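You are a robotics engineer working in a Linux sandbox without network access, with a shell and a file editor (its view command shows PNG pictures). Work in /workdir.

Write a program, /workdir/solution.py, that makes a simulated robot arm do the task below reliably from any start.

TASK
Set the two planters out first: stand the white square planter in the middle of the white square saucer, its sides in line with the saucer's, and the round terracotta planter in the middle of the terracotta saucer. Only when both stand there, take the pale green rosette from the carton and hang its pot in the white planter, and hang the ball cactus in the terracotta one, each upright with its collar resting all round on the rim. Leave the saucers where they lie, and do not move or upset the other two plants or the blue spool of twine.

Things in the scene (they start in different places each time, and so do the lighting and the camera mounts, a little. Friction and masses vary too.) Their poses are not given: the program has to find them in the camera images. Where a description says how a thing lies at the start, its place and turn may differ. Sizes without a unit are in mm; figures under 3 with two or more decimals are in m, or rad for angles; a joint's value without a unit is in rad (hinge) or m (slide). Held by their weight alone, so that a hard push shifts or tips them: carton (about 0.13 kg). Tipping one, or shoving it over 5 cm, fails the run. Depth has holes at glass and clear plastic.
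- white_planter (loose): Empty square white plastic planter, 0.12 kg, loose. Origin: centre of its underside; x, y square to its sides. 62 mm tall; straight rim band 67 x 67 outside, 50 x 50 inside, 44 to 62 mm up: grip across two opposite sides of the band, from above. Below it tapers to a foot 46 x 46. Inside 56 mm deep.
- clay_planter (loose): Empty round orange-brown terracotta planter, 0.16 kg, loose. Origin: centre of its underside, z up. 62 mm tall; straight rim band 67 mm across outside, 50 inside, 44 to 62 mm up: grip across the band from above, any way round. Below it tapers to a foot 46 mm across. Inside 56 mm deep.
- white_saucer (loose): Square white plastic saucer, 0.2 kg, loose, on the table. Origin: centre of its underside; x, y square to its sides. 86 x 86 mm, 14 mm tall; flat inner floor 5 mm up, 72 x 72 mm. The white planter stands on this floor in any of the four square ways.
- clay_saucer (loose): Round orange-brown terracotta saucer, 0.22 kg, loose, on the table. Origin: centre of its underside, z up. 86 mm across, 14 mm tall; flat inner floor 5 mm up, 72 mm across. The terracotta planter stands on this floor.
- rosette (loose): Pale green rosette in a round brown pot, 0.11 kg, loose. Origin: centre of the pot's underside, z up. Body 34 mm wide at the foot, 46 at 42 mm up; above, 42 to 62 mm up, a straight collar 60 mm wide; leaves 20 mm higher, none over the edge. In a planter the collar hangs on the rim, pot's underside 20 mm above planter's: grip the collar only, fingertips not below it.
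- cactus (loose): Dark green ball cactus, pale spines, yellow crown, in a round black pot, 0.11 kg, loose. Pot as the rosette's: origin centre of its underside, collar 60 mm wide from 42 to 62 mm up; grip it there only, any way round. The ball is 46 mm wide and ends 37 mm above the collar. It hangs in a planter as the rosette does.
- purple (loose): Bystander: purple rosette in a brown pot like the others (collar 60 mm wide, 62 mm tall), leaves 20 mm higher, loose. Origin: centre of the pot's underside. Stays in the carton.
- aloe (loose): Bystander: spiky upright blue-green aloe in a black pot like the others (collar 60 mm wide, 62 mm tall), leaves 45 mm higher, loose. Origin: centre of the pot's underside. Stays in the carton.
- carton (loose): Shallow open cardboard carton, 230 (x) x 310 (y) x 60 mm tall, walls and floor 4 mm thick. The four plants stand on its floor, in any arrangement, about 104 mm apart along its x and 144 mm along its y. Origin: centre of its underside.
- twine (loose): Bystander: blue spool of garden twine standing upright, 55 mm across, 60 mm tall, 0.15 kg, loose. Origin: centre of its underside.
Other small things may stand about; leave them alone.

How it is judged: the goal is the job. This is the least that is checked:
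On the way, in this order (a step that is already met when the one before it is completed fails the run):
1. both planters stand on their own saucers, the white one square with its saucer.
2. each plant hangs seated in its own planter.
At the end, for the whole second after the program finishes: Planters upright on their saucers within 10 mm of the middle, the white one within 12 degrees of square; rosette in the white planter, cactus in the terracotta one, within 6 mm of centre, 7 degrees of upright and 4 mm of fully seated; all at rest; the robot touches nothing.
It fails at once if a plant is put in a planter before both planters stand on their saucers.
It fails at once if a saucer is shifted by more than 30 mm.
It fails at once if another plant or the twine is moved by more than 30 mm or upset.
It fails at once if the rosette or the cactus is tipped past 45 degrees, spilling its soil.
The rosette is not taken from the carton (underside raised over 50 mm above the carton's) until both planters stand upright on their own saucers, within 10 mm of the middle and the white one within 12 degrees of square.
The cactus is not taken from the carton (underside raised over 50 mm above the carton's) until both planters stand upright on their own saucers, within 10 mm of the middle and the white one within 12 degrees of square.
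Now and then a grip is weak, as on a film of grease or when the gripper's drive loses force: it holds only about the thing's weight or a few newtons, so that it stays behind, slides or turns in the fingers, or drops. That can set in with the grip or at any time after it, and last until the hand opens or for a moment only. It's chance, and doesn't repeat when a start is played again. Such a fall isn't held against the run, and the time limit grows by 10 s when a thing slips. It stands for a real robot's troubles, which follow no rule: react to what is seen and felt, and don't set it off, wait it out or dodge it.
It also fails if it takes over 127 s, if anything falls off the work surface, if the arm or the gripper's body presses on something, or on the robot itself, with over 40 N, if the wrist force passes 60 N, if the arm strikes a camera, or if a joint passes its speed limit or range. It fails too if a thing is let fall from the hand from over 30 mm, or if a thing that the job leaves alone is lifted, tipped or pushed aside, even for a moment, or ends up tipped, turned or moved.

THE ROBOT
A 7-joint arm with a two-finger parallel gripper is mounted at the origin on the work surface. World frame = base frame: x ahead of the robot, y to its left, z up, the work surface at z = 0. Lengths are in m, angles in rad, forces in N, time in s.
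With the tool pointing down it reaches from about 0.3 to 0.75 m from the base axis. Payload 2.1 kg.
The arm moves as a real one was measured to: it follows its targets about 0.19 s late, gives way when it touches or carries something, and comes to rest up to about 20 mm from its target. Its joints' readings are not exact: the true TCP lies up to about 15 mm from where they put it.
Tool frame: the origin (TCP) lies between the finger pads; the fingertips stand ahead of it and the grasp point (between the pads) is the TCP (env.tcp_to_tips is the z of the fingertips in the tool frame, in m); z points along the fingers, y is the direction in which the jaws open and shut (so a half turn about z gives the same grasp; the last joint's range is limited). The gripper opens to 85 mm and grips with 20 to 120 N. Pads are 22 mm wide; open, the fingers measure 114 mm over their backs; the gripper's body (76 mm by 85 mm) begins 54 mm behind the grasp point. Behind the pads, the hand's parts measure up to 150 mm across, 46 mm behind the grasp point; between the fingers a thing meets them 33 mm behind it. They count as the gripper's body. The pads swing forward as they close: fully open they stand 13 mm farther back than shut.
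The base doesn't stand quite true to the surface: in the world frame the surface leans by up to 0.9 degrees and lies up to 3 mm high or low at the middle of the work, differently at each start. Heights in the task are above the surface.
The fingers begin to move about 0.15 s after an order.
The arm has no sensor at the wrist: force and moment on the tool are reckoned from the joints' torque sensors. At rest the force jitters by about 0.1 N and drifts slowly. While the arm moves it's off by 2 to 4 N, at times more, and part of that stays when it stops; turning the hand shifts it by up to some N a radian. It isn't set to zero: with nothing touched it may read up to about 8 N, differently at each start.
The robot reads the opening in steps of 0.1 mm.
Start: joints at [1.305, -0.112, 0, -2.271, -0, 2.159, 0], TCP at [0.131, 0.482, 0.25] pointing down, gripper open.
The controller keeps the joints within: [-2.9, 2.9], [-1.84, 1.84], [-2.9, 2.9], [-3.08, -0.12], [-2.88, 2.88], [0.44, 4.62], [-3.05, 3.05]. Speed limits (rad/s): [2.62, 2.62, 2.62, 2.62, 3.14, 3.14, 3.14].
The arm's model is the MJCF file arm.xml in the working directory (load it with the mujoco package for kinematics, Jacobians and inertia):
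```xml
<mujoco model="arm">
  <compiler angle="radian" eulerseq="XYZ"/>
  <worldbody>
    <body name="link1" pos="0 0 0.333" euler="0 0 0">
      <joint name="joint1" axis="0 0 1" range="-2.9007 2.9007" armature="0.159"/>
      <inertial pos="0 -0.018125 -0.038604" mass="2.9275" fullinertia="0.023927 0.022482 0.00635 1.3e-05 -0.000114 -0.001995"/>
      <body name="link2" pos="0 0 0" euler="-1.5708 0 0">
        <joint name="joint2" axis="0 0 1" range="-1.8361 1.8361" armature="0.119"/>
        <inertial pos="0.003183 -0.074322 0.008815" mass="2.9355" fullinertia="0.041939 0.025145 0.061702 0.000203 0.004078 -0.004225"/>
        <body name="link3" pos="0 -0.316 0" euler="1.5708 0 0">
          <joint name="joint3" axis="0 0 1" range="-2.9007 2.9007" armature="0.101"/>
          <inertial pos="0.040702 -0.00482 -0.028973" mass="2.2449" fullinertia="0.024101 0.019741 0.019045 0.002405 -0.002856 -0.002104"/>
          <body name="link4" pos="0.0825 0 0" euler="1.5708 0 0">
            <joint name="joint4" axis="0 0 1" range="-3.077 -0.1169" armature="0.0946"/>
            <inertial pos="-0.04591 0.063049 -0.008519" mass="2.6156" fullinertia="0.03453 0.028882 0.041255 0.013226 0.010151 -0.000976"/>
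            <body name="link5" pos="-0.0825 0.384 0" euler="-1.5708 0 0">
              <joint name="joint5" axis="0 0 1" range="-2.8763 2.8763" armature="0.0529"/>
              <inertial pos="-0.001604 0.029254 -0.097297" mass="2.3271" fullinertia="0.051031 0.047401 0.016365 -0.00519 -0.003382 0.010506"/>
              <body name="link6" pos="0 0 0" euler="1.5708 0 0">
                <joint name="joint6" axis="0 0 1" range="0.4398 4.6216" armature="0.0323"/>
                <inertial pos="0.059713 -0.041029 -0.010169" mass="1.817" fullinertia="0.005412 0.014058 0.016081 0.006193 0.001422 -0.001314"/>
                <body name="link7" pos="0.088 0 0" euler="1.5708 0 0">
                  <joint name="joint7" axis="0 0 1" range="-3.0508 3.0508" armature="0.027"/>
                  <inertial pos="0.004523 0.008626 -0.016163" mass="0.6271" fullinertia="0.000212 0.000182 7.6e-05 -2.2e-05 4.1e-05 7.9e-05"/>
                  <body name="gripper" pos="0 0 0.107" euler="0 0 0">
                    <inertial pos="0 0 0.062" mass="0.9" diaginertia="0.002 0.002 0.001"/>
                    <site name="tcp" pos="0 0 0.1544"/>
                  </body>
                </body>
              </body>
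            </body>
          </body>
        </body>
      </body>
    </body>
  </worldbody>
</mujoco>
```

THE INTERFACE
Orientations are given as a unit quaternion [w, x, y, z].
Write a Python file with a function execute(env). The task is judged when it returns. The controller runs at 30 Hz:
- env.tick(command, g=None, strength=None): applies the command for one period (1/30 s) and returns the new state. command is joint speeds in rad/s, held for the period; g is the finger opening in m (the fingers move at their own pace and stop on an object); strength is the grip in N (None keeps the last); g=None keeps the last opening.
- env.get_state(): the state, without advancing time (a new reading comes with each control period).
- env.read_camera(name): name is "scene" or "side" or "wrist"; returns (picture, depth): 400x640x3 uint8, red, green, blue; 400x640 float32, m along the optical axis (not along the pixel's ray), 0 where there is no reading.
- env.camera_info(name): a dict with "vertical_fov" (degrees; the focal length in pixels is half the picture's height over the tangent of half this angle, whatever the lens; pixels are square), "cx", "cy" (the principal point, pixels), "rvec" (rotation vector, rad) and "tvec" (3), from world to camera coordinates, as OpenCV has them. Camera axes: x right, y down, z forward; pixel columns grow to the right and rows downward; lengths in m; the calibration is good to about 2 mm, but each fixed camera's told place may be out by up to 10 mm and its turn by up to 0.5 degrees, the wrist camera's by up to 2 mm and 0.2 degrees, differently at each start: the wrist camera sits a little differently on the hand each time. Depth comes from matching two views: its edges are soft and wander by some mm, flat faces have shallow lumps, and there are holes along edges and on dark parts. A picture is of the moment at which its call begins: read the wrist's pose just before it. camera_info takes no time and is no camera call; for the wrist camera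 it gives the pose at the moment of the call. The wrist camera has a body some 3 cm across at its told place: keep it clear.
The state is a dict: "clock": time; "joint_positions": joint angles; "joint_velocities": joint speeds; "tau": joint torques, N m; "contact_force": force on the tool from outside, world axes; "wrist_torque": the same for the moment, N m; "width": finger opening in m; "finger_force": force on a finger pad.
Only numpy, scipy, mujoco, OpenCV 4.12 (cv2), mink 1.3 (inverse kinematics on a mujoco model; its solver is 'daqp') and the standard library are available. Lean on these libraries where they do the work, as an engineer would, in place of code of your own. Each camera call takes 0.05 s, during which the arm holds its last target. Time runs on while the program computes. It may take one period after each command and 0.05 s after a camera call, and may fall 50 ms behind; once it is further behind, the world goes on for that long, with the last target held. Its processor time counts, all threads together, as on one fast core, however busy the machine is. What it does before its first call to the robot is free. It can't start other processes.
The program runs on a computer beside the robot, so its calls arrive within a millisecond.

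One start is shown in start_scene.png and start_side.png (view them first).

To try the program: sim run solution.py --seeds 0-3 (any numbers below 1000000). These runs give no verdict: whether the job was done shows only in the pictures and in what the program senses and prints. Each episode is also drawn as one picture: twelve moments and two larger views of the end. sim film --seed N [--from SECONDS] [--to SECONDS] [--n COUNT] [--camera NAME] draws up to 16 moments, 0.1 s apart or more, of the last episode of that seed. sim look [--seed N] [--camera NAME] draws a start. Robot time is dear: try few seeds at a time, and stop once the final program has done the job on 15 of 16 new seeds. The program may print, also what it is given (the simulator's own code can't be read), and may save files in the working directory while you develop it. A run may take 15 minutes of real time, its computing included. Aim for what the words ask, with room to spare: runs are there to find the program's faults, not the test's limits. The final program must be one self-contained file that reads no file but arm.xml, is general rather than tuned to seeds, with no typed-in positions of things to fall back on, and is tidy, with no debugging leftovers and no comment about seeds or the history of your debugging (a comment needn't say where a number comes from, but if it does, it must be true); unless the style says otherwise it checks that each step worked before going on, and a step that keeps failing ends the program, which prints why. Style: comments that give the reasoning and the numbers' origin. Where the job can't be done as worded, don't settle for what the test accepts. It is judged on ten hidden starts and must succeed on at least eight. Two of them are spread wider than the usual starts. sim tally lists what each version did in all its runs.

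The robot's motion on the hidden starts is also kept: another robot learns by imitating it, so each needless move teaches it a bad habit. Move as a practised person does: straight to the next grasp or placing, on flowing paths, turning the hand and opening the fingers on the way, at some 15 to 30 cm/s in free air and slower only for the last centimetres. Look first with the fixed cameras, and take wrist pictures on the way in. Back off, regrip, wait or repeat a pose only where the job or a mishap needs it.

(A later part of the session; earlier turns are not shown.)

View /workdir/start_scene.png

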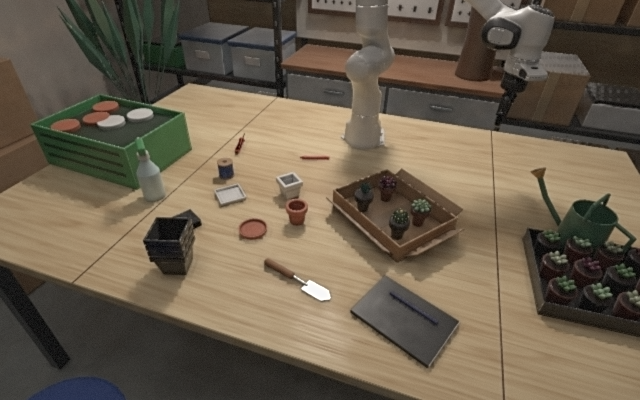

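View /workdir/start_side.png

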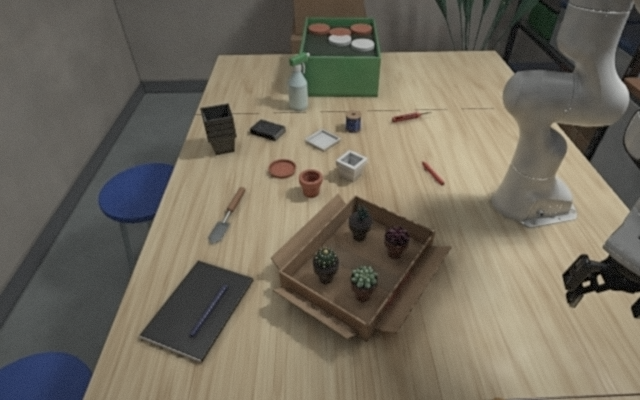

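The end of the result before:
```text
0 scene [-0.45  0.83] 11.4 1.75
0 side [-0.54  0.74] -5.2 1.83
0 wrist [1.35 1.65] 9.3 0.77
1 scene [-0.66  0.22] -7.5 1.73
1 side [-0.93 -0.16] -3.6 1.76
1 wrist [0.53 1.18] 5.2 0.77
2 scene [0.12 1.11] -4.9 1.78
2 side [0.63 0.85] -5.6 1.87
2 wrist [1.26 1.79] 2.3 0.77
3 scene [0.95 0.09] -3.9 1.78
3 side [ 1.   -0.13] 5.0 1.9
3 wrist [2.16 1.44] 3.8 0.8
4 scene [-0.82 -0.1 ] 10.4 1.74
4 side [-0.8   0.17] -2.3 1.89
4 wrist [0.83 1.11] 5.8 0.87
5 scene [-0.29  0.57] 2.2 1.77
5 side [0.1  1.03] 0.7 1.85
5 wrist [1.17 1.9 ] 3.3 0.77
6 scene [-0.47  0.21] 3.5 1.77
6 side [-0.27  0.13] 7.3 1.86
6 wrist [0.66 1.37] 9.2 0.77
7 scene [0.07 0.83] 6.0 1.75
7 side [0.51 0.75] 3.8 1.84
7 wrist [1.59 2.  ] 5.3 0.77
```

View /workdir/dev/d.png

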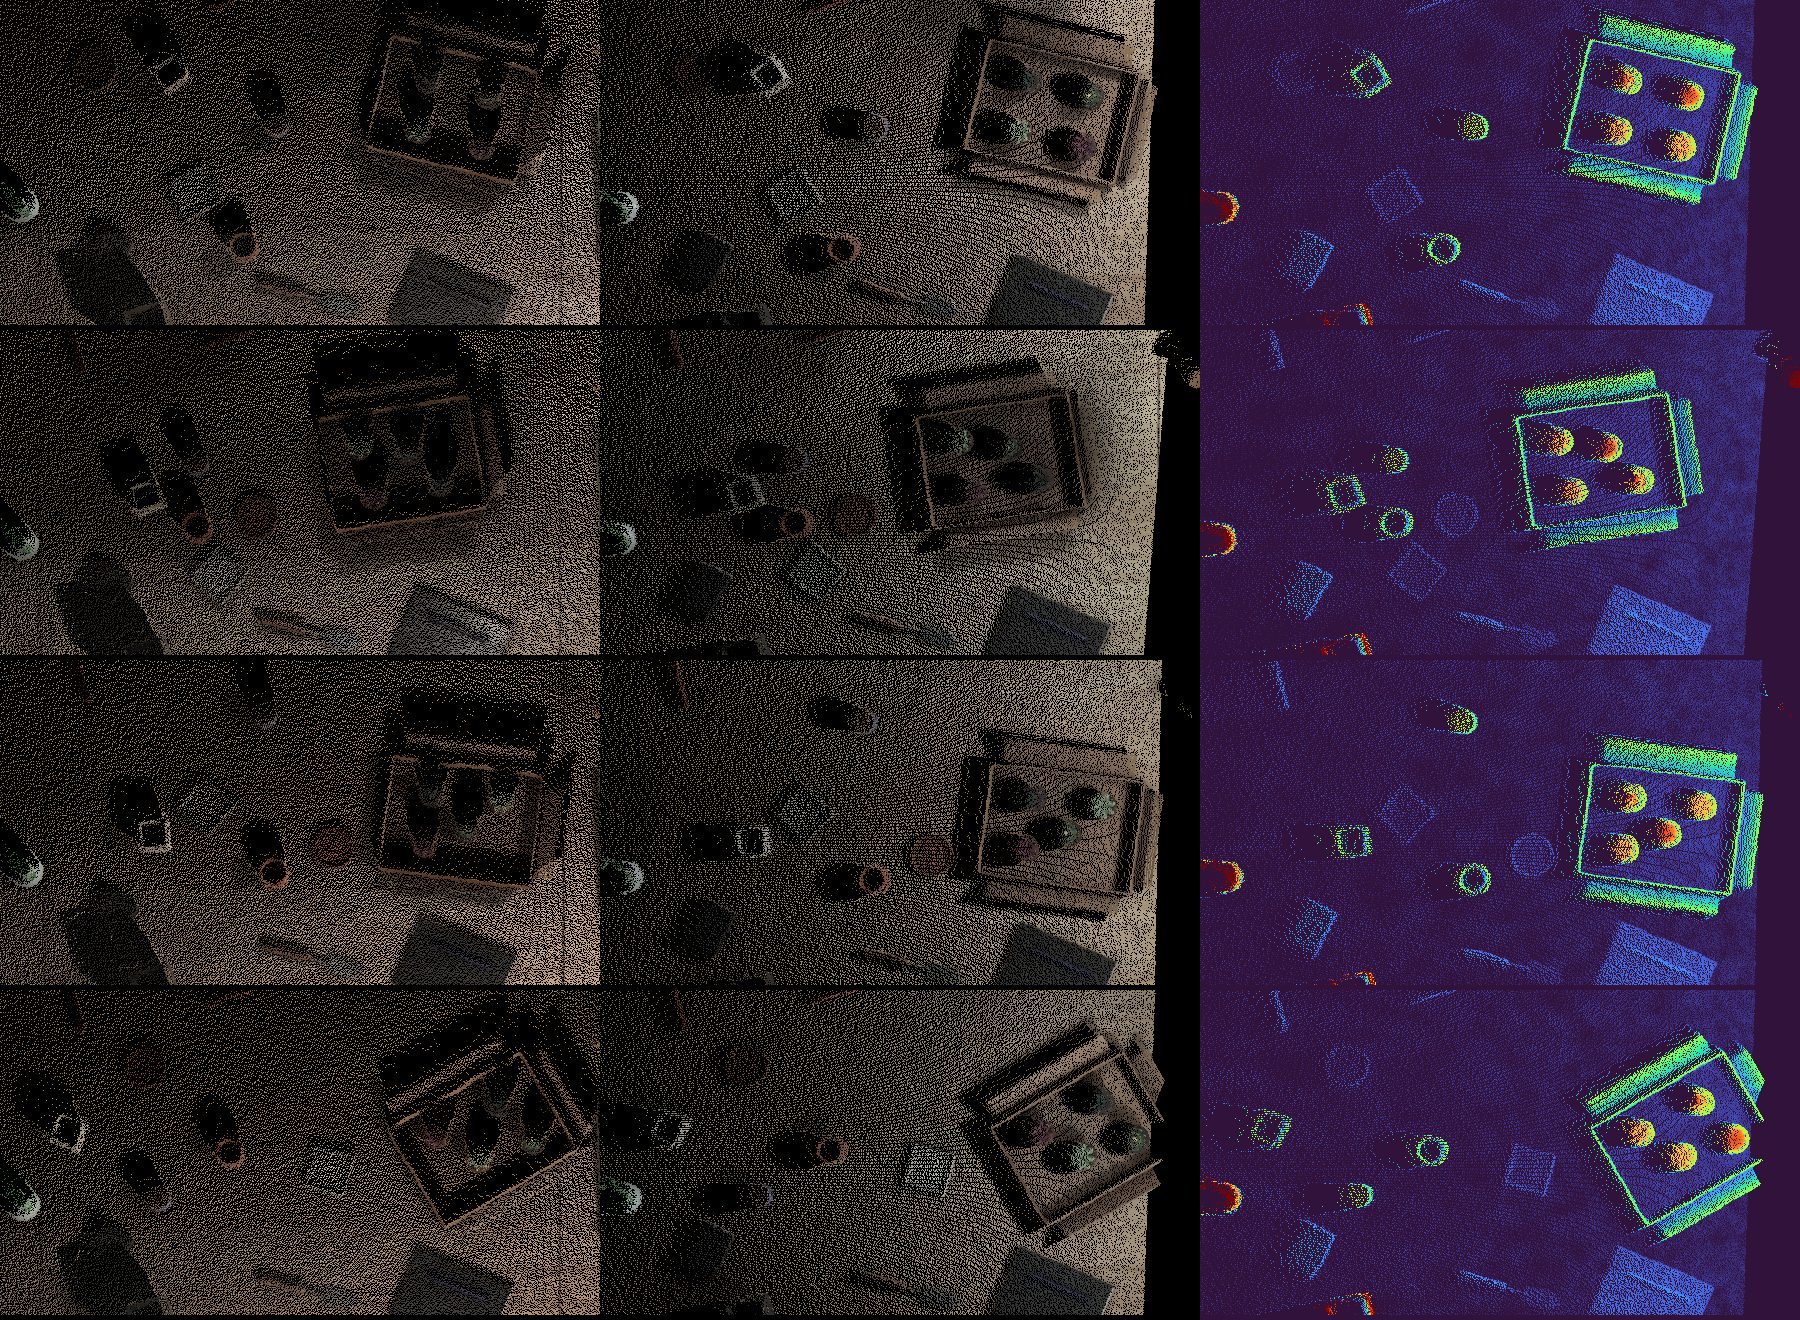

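```bash
cd /workdir; cat > ident.py <<'E'
import numpy as np, pickle, time, mujoco, mink
from scipy.spatial.transform import Rotation as Ro
def execute(env):
    m=mujoco.MjModel.from_xml_path('arm.xml');cfg=mink.Configuration(m)
    ft=mink.FrameTask('tcp','site',1,1);pt=mink.PostureTask(m,[0,0,.05,0,0,0,0]);pt.set_target(np.zeros(7))
    s=env.get_state();q=np.array([1.305,-0.112,0,-2.271,0,2.159,0]);cfg.update(q)
    log=[];pics=[]
    cur=np.r_[cfg.get_transform_frame_to_world('tcp','site').translation(),1.305]
    def step(x,g=None):
        R=Ro.from_euler('z',x[3])*Ro.from_euler('x',np.pi)
        ft.set_target(mink.SE3.from_rotation_and_translation(mink.SO3.from_matrix(R.as_matrix()),x[:3]))
        q0=cfg.q.copy()
        for _ in range(2): cfg.integrate_inplace(mink.solve_ik(cfg,[ft,pt],1/30,'daqp',damping=1e-6),1/30)
        s=env.tick((cfg.q-q0)*30,g);log.append((x.copy(),cfg.q.copy(),s))
    def pic():
        s=env.get_state();i=env.camera_info('wrist');pics.append((s,i,env.read_camera('wrist')))
    def go(x,T,hold=25,shots=0,g=None):
        nonlocal cur
        x=np.array(x,float);n=int(T*30)
        for k in range(1,n+1):
            u=k/n;step(cur+(x-cur)*(10*u**3-15*u**4+6*u**5),g)
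            if shots and k%shots==0:pic()
        cur=x
        for _ in range(hold):step(x,g)
        pic()
    go([.40,.35,.22,.7],2)
    go([.40,.35,.16,.7],1)
    go([.40,.35,.16,-.8],1.5)
    go([.5,.0,.16,0],2.5)
    go([.5,.0,.16,1.5],1.5)
    go([.5,.0,.16,-1.5],2.5)
    go([.55,-.2,.16,0],2,shots=8)
    go([.68,-.12,.16,0],1.5)
    go([.68,-.12,.11,0],1.5)
    go([.35,-.27,.16,-.6],2.5)
    go([.35,-.27,.11,-.6],1.5)
    go([.35,-.27,.16,-.6],1,g=.067)
    go([.355,-.27,.16,-.6],.5,g=.06)
    go([.36,-.27,.16,-.6],.5,g=.0)
    pickle.dump((log,pics),open('dev/ident.pkl','wb'))
E
sim run ident.py --seeds 0; ls pics
cat > dev/v3.py <<'E'
import pickle,cv2,numpy as np,mujoco
from scipy.spatial.transform import Rotation as Ro
np.set_printoptions(precision=2,suppress=True,linewidth=170)
def cloud(i,de):
    f=200/np.tan(np.radians(i['vertical_fov'])/2);v,u=np.mgrid[:400,:640]
    P=np.stack([(u-i['cx'])/f*de,(v-i['cy'])/f*de,de],-1)
    return (P-i['tvec'])@Ro.from_rotvec(i['rvec']).as_matrix()
m=mujoco.MjModel.from_xml_path('arm.xml');da=mujoco.MjData(m)
def fk(q):
    da.qpos[:]=q;mujoco.mj_kinematics(m,da);return da.site_xpos[0].copy(),da.site_xmat[0].reshape(3,3).copy()
log,pics=pickle.load(open('dev/ident.pkl','rb'))
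ims=[]
for s,i,(im,de) in pics:
    P=cloud(i,de);ok=de>0;p=P[ok];t,R=fk(s['joint_positions']);A=np.c_[p[:,:2]-t[:2],np.ones(len(p))];sel=abs(p[:,2])<.025
    for th in(.01,.005,.003,.002):
        co=np.linalg.lstsq(A[sel],p[sel,2],rcond=None)[0];h=p[:,2]-A@co;sel=abs(h)<th
    Rc=Ro.from_rotvec(i['rvec']).as_matrix();c=-Rc.T@i['tvec']
    x=[l for l in log if l[2]['clock']<=s['clock']][-1]
    print('%.2f'%s['clock'],x[0],'err',(t-x[0][:3])*1e3,'dq',(s['joint_positions']-x[1])*1e3,'tilt',np.degrees(co[:2]),'%.1f %.2f'%(co[2]*1e3,h[sel].std()*1e3),R.T@(c-t)*1e3,s['contact_force'])
    ims.append(im[...,::-1])
for k in(-4,-3,-2,-1):
    s,i,(im,de)=pics[k];t,R=fk(s['joint_positions']);p=(cloud(i,de)[de>0]-t)@R;p=p[(p[:,2]<.03)&(p[:,2]>-.02)]
    print(s['width'],[ (np.percentile(p[p[:,1]*g>0],[2,50,98],axis=0)*1e3).T.ravel() for g in(-1,1)])
ims=[ims[k] for k in(0,1,2,3,8,12,13,14,15,16,17,18)]
cv2.imwrite('dev/d.png',np.vstack([np.hstack(ims[k:k+3]) for k in range(0,12,3)]))
try:
    import matplotlib;print('mpl')
except Exception as e:print(e)
E
python dev/v3.py
```

View /workdir/dev/d.png

```text
seed 0: ran (36.02 s)
  peaks (forces smoothed over 0.04 s; joint_speed as a share of its limit): {'wrist_N': 0.72, 'joint_speed': 0.64}
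seed 0 drawn, picture: /workdir/pics/film_9_0.png
1 run
film_9_0.png
2.83 [0.4  0.35 0.22 0.7 ] err [-6.45 -7.22 -5.1 ] dq [  3.57  -8.8   -5.85 -20.91   0.01  -6.18 -15.4 ] tilt [2.45 0.27] 16.4 0.95 [ -70.08  -15.92 -123.88] [ 3.67  2.01 -5.39]
4.72 [0.4  0.35 0.16 0.7 ] err [-2.77 -4.14 -4.5 ] dq [  3.58   8.05  -5.85   3.34   0.02 -19.07 -15.25] tilt [2.49 0.28] 16.6 0.95 [ -70.08  -15.92 -123.89] [ 2.78  1.39 -3.01]
7.10 [ 0.4   0.35  0.16 -0.8 ] err [-2.76 -4.14 -4.5 ] dq [  3.59   8.06  -5.86   3.36   0.01 -19.08 -15.4 ] tilt [2.03 0.58] 17.0 0.88 [ -70.08  -15.92 -123.89] [ 4.01 -4.45 -3.21]
10.48 [0.5  0.   0.16 0.  ] err [-8.96  1.45 -4.  ] dq [  8.91  -8.13  -5.92 -18.8    0.02  -4.51  17.15] tilt [ 1.4  -0.15] 10.5 0.80 [ -70.08  -15.92 -123.88] [ 4.53 -3.77 -2.59]
12.87 [0.5  0.   0.16 1.5 ] err [-8.87  1.47 -3.93] dq [  8.94  -8.13  -5.91 -18.61   0.02  -4.53  17.14] tilt [ 1.59 -0.24] 10.2 0.67 [ -70.09  -15.92 -123.88] [ 0.64  2.74 -3.4 ]
16.25 [ 0.5   0.    0.16 -1.5 ] err [-8.9   0.65 -4.01] dq [  7.25  -7.95  -5.9  -18.61   0.02  -4.52 -13.26] tilt [ 1.27 -0.31] 10.1 0.67 [ -70.07  -15.92 -123.88] [ 0.89 -7.27 -3.66]
16.57 [ 0.5  -0.    0.16 -1.47] err [-9.85  4.45 -4.02] dq [ 14.84 -10.5   -5.9  -21.9    0.02  -3.78  23.24] tilt [ 1.27 -0.31] 10.1 0.67 [ -70.08  -15.92 -123.88] [ 0.94 -7.09 -3.61]
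16.88 [ 0.51 -0.02  0.16 -1.32] err [-13.24  19.15  -3.76] dq [ 43.47 -22.13  -5.91 -36.51   0.01   0.59 162.69] tilt [ 1.26 -0.33] 10.1 0.67 [ -70.08  -15.92 -123.88] [ 2.05 -7.05 -2.77]
17.20 [ 0.52 -0.06  0.16 -1.02] err [-16.2  30.9  -3.4] dq [ 63.31 -39.11  -5.91 -59.42  -0.    11.36 280.58] tilt [ 1.23 -0.45] 10.0 0.67 [ -70.08  -15.92 -123.88] [ 1.52 -5.52 -3.96]
17.52 [ 0.53 -0.11  0.16 -0.66] err [-16.78  36.06  -3.38] dq [ 67.53 -54.2   -5.9  -83.72   0.02  29.88 334.11] tilt [ 1.2  -0.62] 9.9 0.68 [ -70.08  -15.92 -123.88] [ 2.33 -6.53 -4.87]
17.83 [ 0.54 -0.16  0.16 -0.31] err [-15.5   32.28  -3.78] dq [ 55.54 -57.7   -5.91 -93.81   0.01  42.36 301.43] tilt [ 1.17 -0.8 ] 9.7 0.68 [ -70.08  -15.92 -123.87] [ 3.76 -2.9  -3.24]
18.15 [ 0.55 -0.19  0.16 -0.09] err [-12.42  21.31  -4.11] dq [ 34.9  -44.89  -5.91 -78.4    0.02  39.47 199.48] tilt [ 1.13 -0.92] 9.6 0.67 [ -70.08  -15.91 -123.88] [ 5.41 -2.72 -3.59]
18.47 [ 0.55 -0.2   0.16 -0.  ] err [-7.87  8.65 -5.  ] dq [ 15.64 -21.77  -5.9  -47.85   0.01  30.73  79.75] tilt [ 1.1  -0.99] 9.6 0.67 [ -70.09  -15.91 -123.88] [ 5.56 -3.42 -1.85]
19.48 [ 0.55 -0.2   0.16  0.  ] err [-4.57  3.53 -5.48] dq [  9.19  -7.64  -5.91 -28.3    0.01  23.9   17.3 ] tilt [ 1.11 -1.01] 9.6 0.67 [ -70.08  -15.91 -123.88] [ 4.71 -2.13 -3.55]
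21.87 [ 0.68 -0.12  0.16  0.  ] err [-5.65  0.01 -5.88] dq [ -4.25 -11.24   2.85 -34.83  -0.01  24.97 -15.22] tilt [ 1.24 -1.06] 11.5 0.68 [ -70.08  -15.92 -123.89] [ 4.26 -0.82 -2.43]
24.25 [ 0.68 -0.12  0.11  0.  ] err [-7.25  0.33 -4.11] dq [ -4.24  -0.79   2.84  -7.63   0.   -15.44 -15.08] tilt [ 1.09 -1.2 ] 11.5 0.72 [ -70.09  -15.92 -123.88] [ 4.33 -1.83 -2.95]
27.63 [ 0.35 -0.27  0.16 -0.6 ] err [-0.02  1.83 -6.85] dq [  7.35  27.91  -4.3   17.96  -0.   -19.76  -7.96] tilt [ 0.64 -1.09] 7.5 0.68 [ -70.08  -15.91 -123.88] [ 4.46 -5.6  -3.98]
30.02 [ 0.35 -0.27  0.11 -0.6 ] err [-2.93  3.95 -1.94] dq [  7.35   2.89  -4.31   3.54   0.01 -22.86  -7.95] tilt [ 0.69 -1.03] 7.4 0.65 [ -70.08  -15.92 -123.88] [ 4.01 -5.17 -3.34]
31.90 [ 0.35 -0.27  0.16 -0.6 ] err [ 0.06  1.77 -8.44] dq [ 7.35 16.59 -4.33 -7.59  0.01 21.86 -7.95] tilt [ 0.66 -1.06] 7.6 0.67 [ -70.08  -15.92 -123.89] [ 5.12 -4.95 -3.47]
33.28 [ 0.35 -0.27  0.16 -0.6 ] err [-4.1   1.14 -7.61] dq [  0.51   5.41  -4.31 -18.17  -0.    23.35 -14.8 ] tilt [ 0.66 -1.06] 7.6 0.68 [ -70.08  -15.91 -123.88] [ 4.63 -5.53 -3.18]
34.67 [ 0.36 -0.27  0.16 -0.6 ] err [-6.22  0.59 -5.24] dq [ -6.23  -5.75  -1.18 -24.4    0.02  22.37 -18.53] tilt [ 0.68 -1.08] 7.7 0.68 [ -70.08  -15.92 -123.88] [ 4.35 -5.61 -2.65]
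0.085374 [array([-11.  ,  -6.56,  20.62, -65.16, -45.65, -43.68, -19.66, -10.4 ,  15.51]), array([-11.1 ,  -3.92,  15.54,  40.97,  41.75,  62.79, -19.66, -10.37,  12.55])]
0.067014 [array([-11.11,  -6.81,  16.62, -57.83, -37.44, -34.59, -19.36,  -7.38,  16.73]), array([-11.08,  -4.83,  16.83,  31.91,  32.64,  51.24, -19.5 ,  -7.79,  15.75])]
0.059976 [array([-11.11,  -7.01,  16.  , -69.91, -34.76, -30.99, -19.37,  -6.9 ,  22.11]), array([-11.03,  -4.94,  18.91,  28.43,  29.12,  54.13, -19.53,  -7.28,  14.81])]
0.0 [array([-11.05,  -9.98,  12.49, -41.31,  -5.68,  -0.16, -19.72,  -6.27,  14.85]), array([-11.14,  -8.87,  24.72,   0.1 ,   4.52,  55.29, -19.71,  -6.  ,  16.84])]
No module named 'matplotlib'
```

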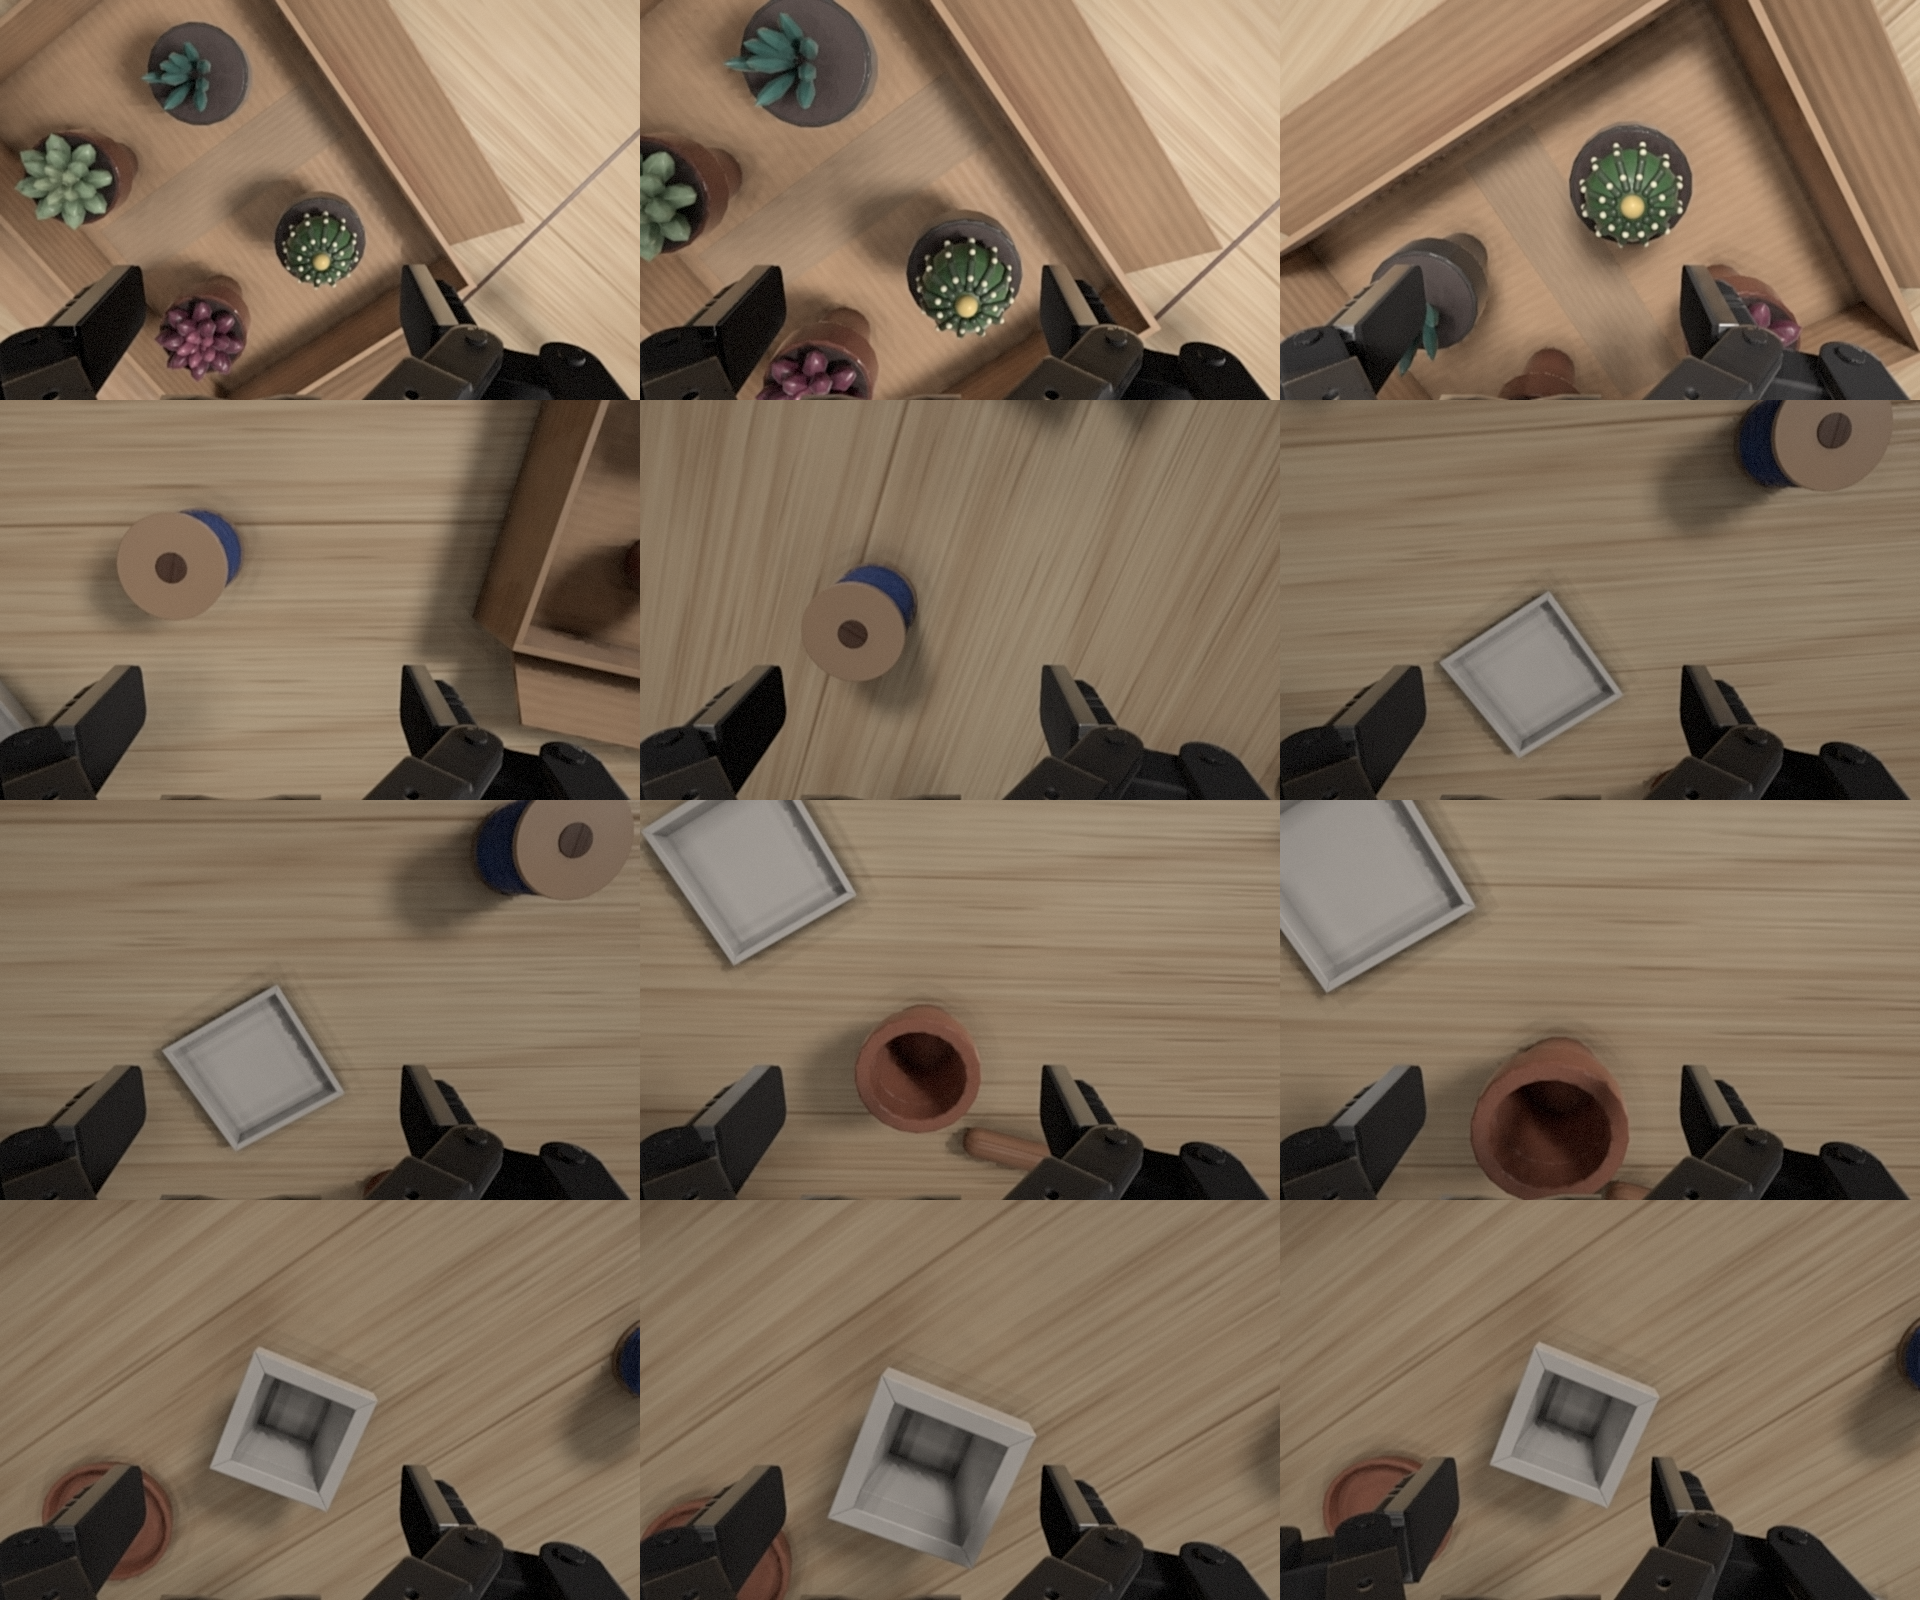

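```bash
cd /workdir; cat > dev/v4.py <<'E'
import pickle,cv2,numpy as np
from scipy.optimize import least_squares
np.set_printoptions(precision=4,suppress=True,linewidth=170)
log,pics=pickle.load(open('dev/ident.pkl','rb'))
t=np.array([l[2]['clock'] for l in log]);qt=np.array([l[1] for l in log]);q=np.array([l[2]['joint_positions'] for l in log]);v=np.array([l[2]['joint_velocities'] for l in log])
a=np.gradient(v,t,axis=0)
for j in range(7):
    s=abs(v[:,j])>.015
    if s.sum()<10: print(j,'none');continue
    A=np.c_[v[:,j],np.sign(v[:,j]),np.ones(len(t)),a[:,j]][s];e=(qt-q)[s,j]
    c=np.linalg.lstsq(A,e,rcond=None)[0];print(j,c,(e-A@c).std(),s.sum())
W=1800;img=np.full((7*170,W,3),255,np.uint8)
def pl(r,y,sc,col):
    cv2.polylines(img,[np.c_[t/t[-1]*W,r*170+85-np.clip(y*sc,-84,84)].astype(np.int32)],False,col,1)
for j in range(7):
    pl(j,0*t,1,(200,200,200));pl(j,(qt-q)[:,j]-.17*v[:,j],2000,(0,0,255));pl(j,v[:,j],150,(255,0,0))
cv2.imwrite('dev/d.png',img)
for l in log[-50:]: print(round(l[2]['clock'],2),l[2]['width'],l[2]['finger_force'],end=' | ')
print(np.diff(t)[480:520])
E
python dev/v4.py
```

View /workdir/dev/d.png

```text
0 [ 0.1641  0.008  -0.0017  0.0161] 0.0034044096026899806 263
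1 [ 0.2496  0.0153 -0.0117  0.0282] 0.007820896930911607 342
2 none
3 [0.2749 0.0141 0.0053 0.0249] 0.009460974366528176 322
4 none
5 [ 0.2097  0.0225 -0.0029  0.0144] 0.0065389291752044 285
6 [0.2021 0.0139 0.0012 0.0113] 0.01387214090397105 382
32.98 0.059976 0.0 | 33.02 0.059976 0.0 | 33.05 0.059976 0.0 | 33.08 0.059976 0.0 | 33.12 0.059976 0.0 | 33.15 0.059976 0.0 | 33.18 0.059976 0.0 | 33.22 0.059976 0.0 | 33.25 0.059976 0.0 | 33.28 0.059976 0.0 | 33.37 0.059976 0.0 | 33.4 0.059976 0.0 | 33.43 0.059976 0.0 | 33.47 0.059976 0.0 | 33.5 0.05865 0.0 | 33.53 0.054162 0.0 | 33.57 0.049266 0.0 | 33.6 0.04437 0.0 | 33.63 0.03927 0.0 | 33.67 0.034272 0.0 | 33.7 0.029274 0.0 | 33.73 0.024276 0.0 | 33.77 0.019176 0.0 | 33.8 0.014178 0.0 | 33.83 0.00918 0.0 | 33.87 0.004182 0.0 | 33.9 0.00051 0.0 | 33.93 0.0 0.0 | 33.97 0.0 0.0 | 34.0 0.0 0.0 | 34.03 0.0 0.0 | 34.07 0.0 0.0 | 34.1 0.0 0.0 | 34.13 0.0 0.0 | 34.17 0.0 0.0 | 34.2 0.0 0.0 | 34.23 0.0 0.0 | 34.27 0.0 0.0 | 34.3 0.0 0.0 | 34.33 0.0 0.0 | 34.37 0.0 0.0 | 34.4 0.0 0.0 | 34.43 0.0 0.0 | 34.47 0.0 0.0 | 34.5 0.0 0.0 | 34.53 0.0 0.0 | 34.57 0.0 0.0 | 34.6 0.0 0.0 | 34.63 0.0 0.0 | 34.67 0.0 0.0 | [0.0334 0.0333 0.0333 0.0334 0.0333 0.0333 0.0334 0.0833 0.0333 0.0334 0.0333 0.0333 0.0334 0.0333 0.0333 0.0834 0.0333 0.0333 0.0334 0.0333 0.0333 0.0334 0.0333 0.0833
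 0.0334 0.0333 0.0333 0.0334 0.0333 0.0333 0.0334 0.0833 0.0333 0.0334 0.0333 0.0333 0.0334 0.0333 0.0333 0.0834]
```

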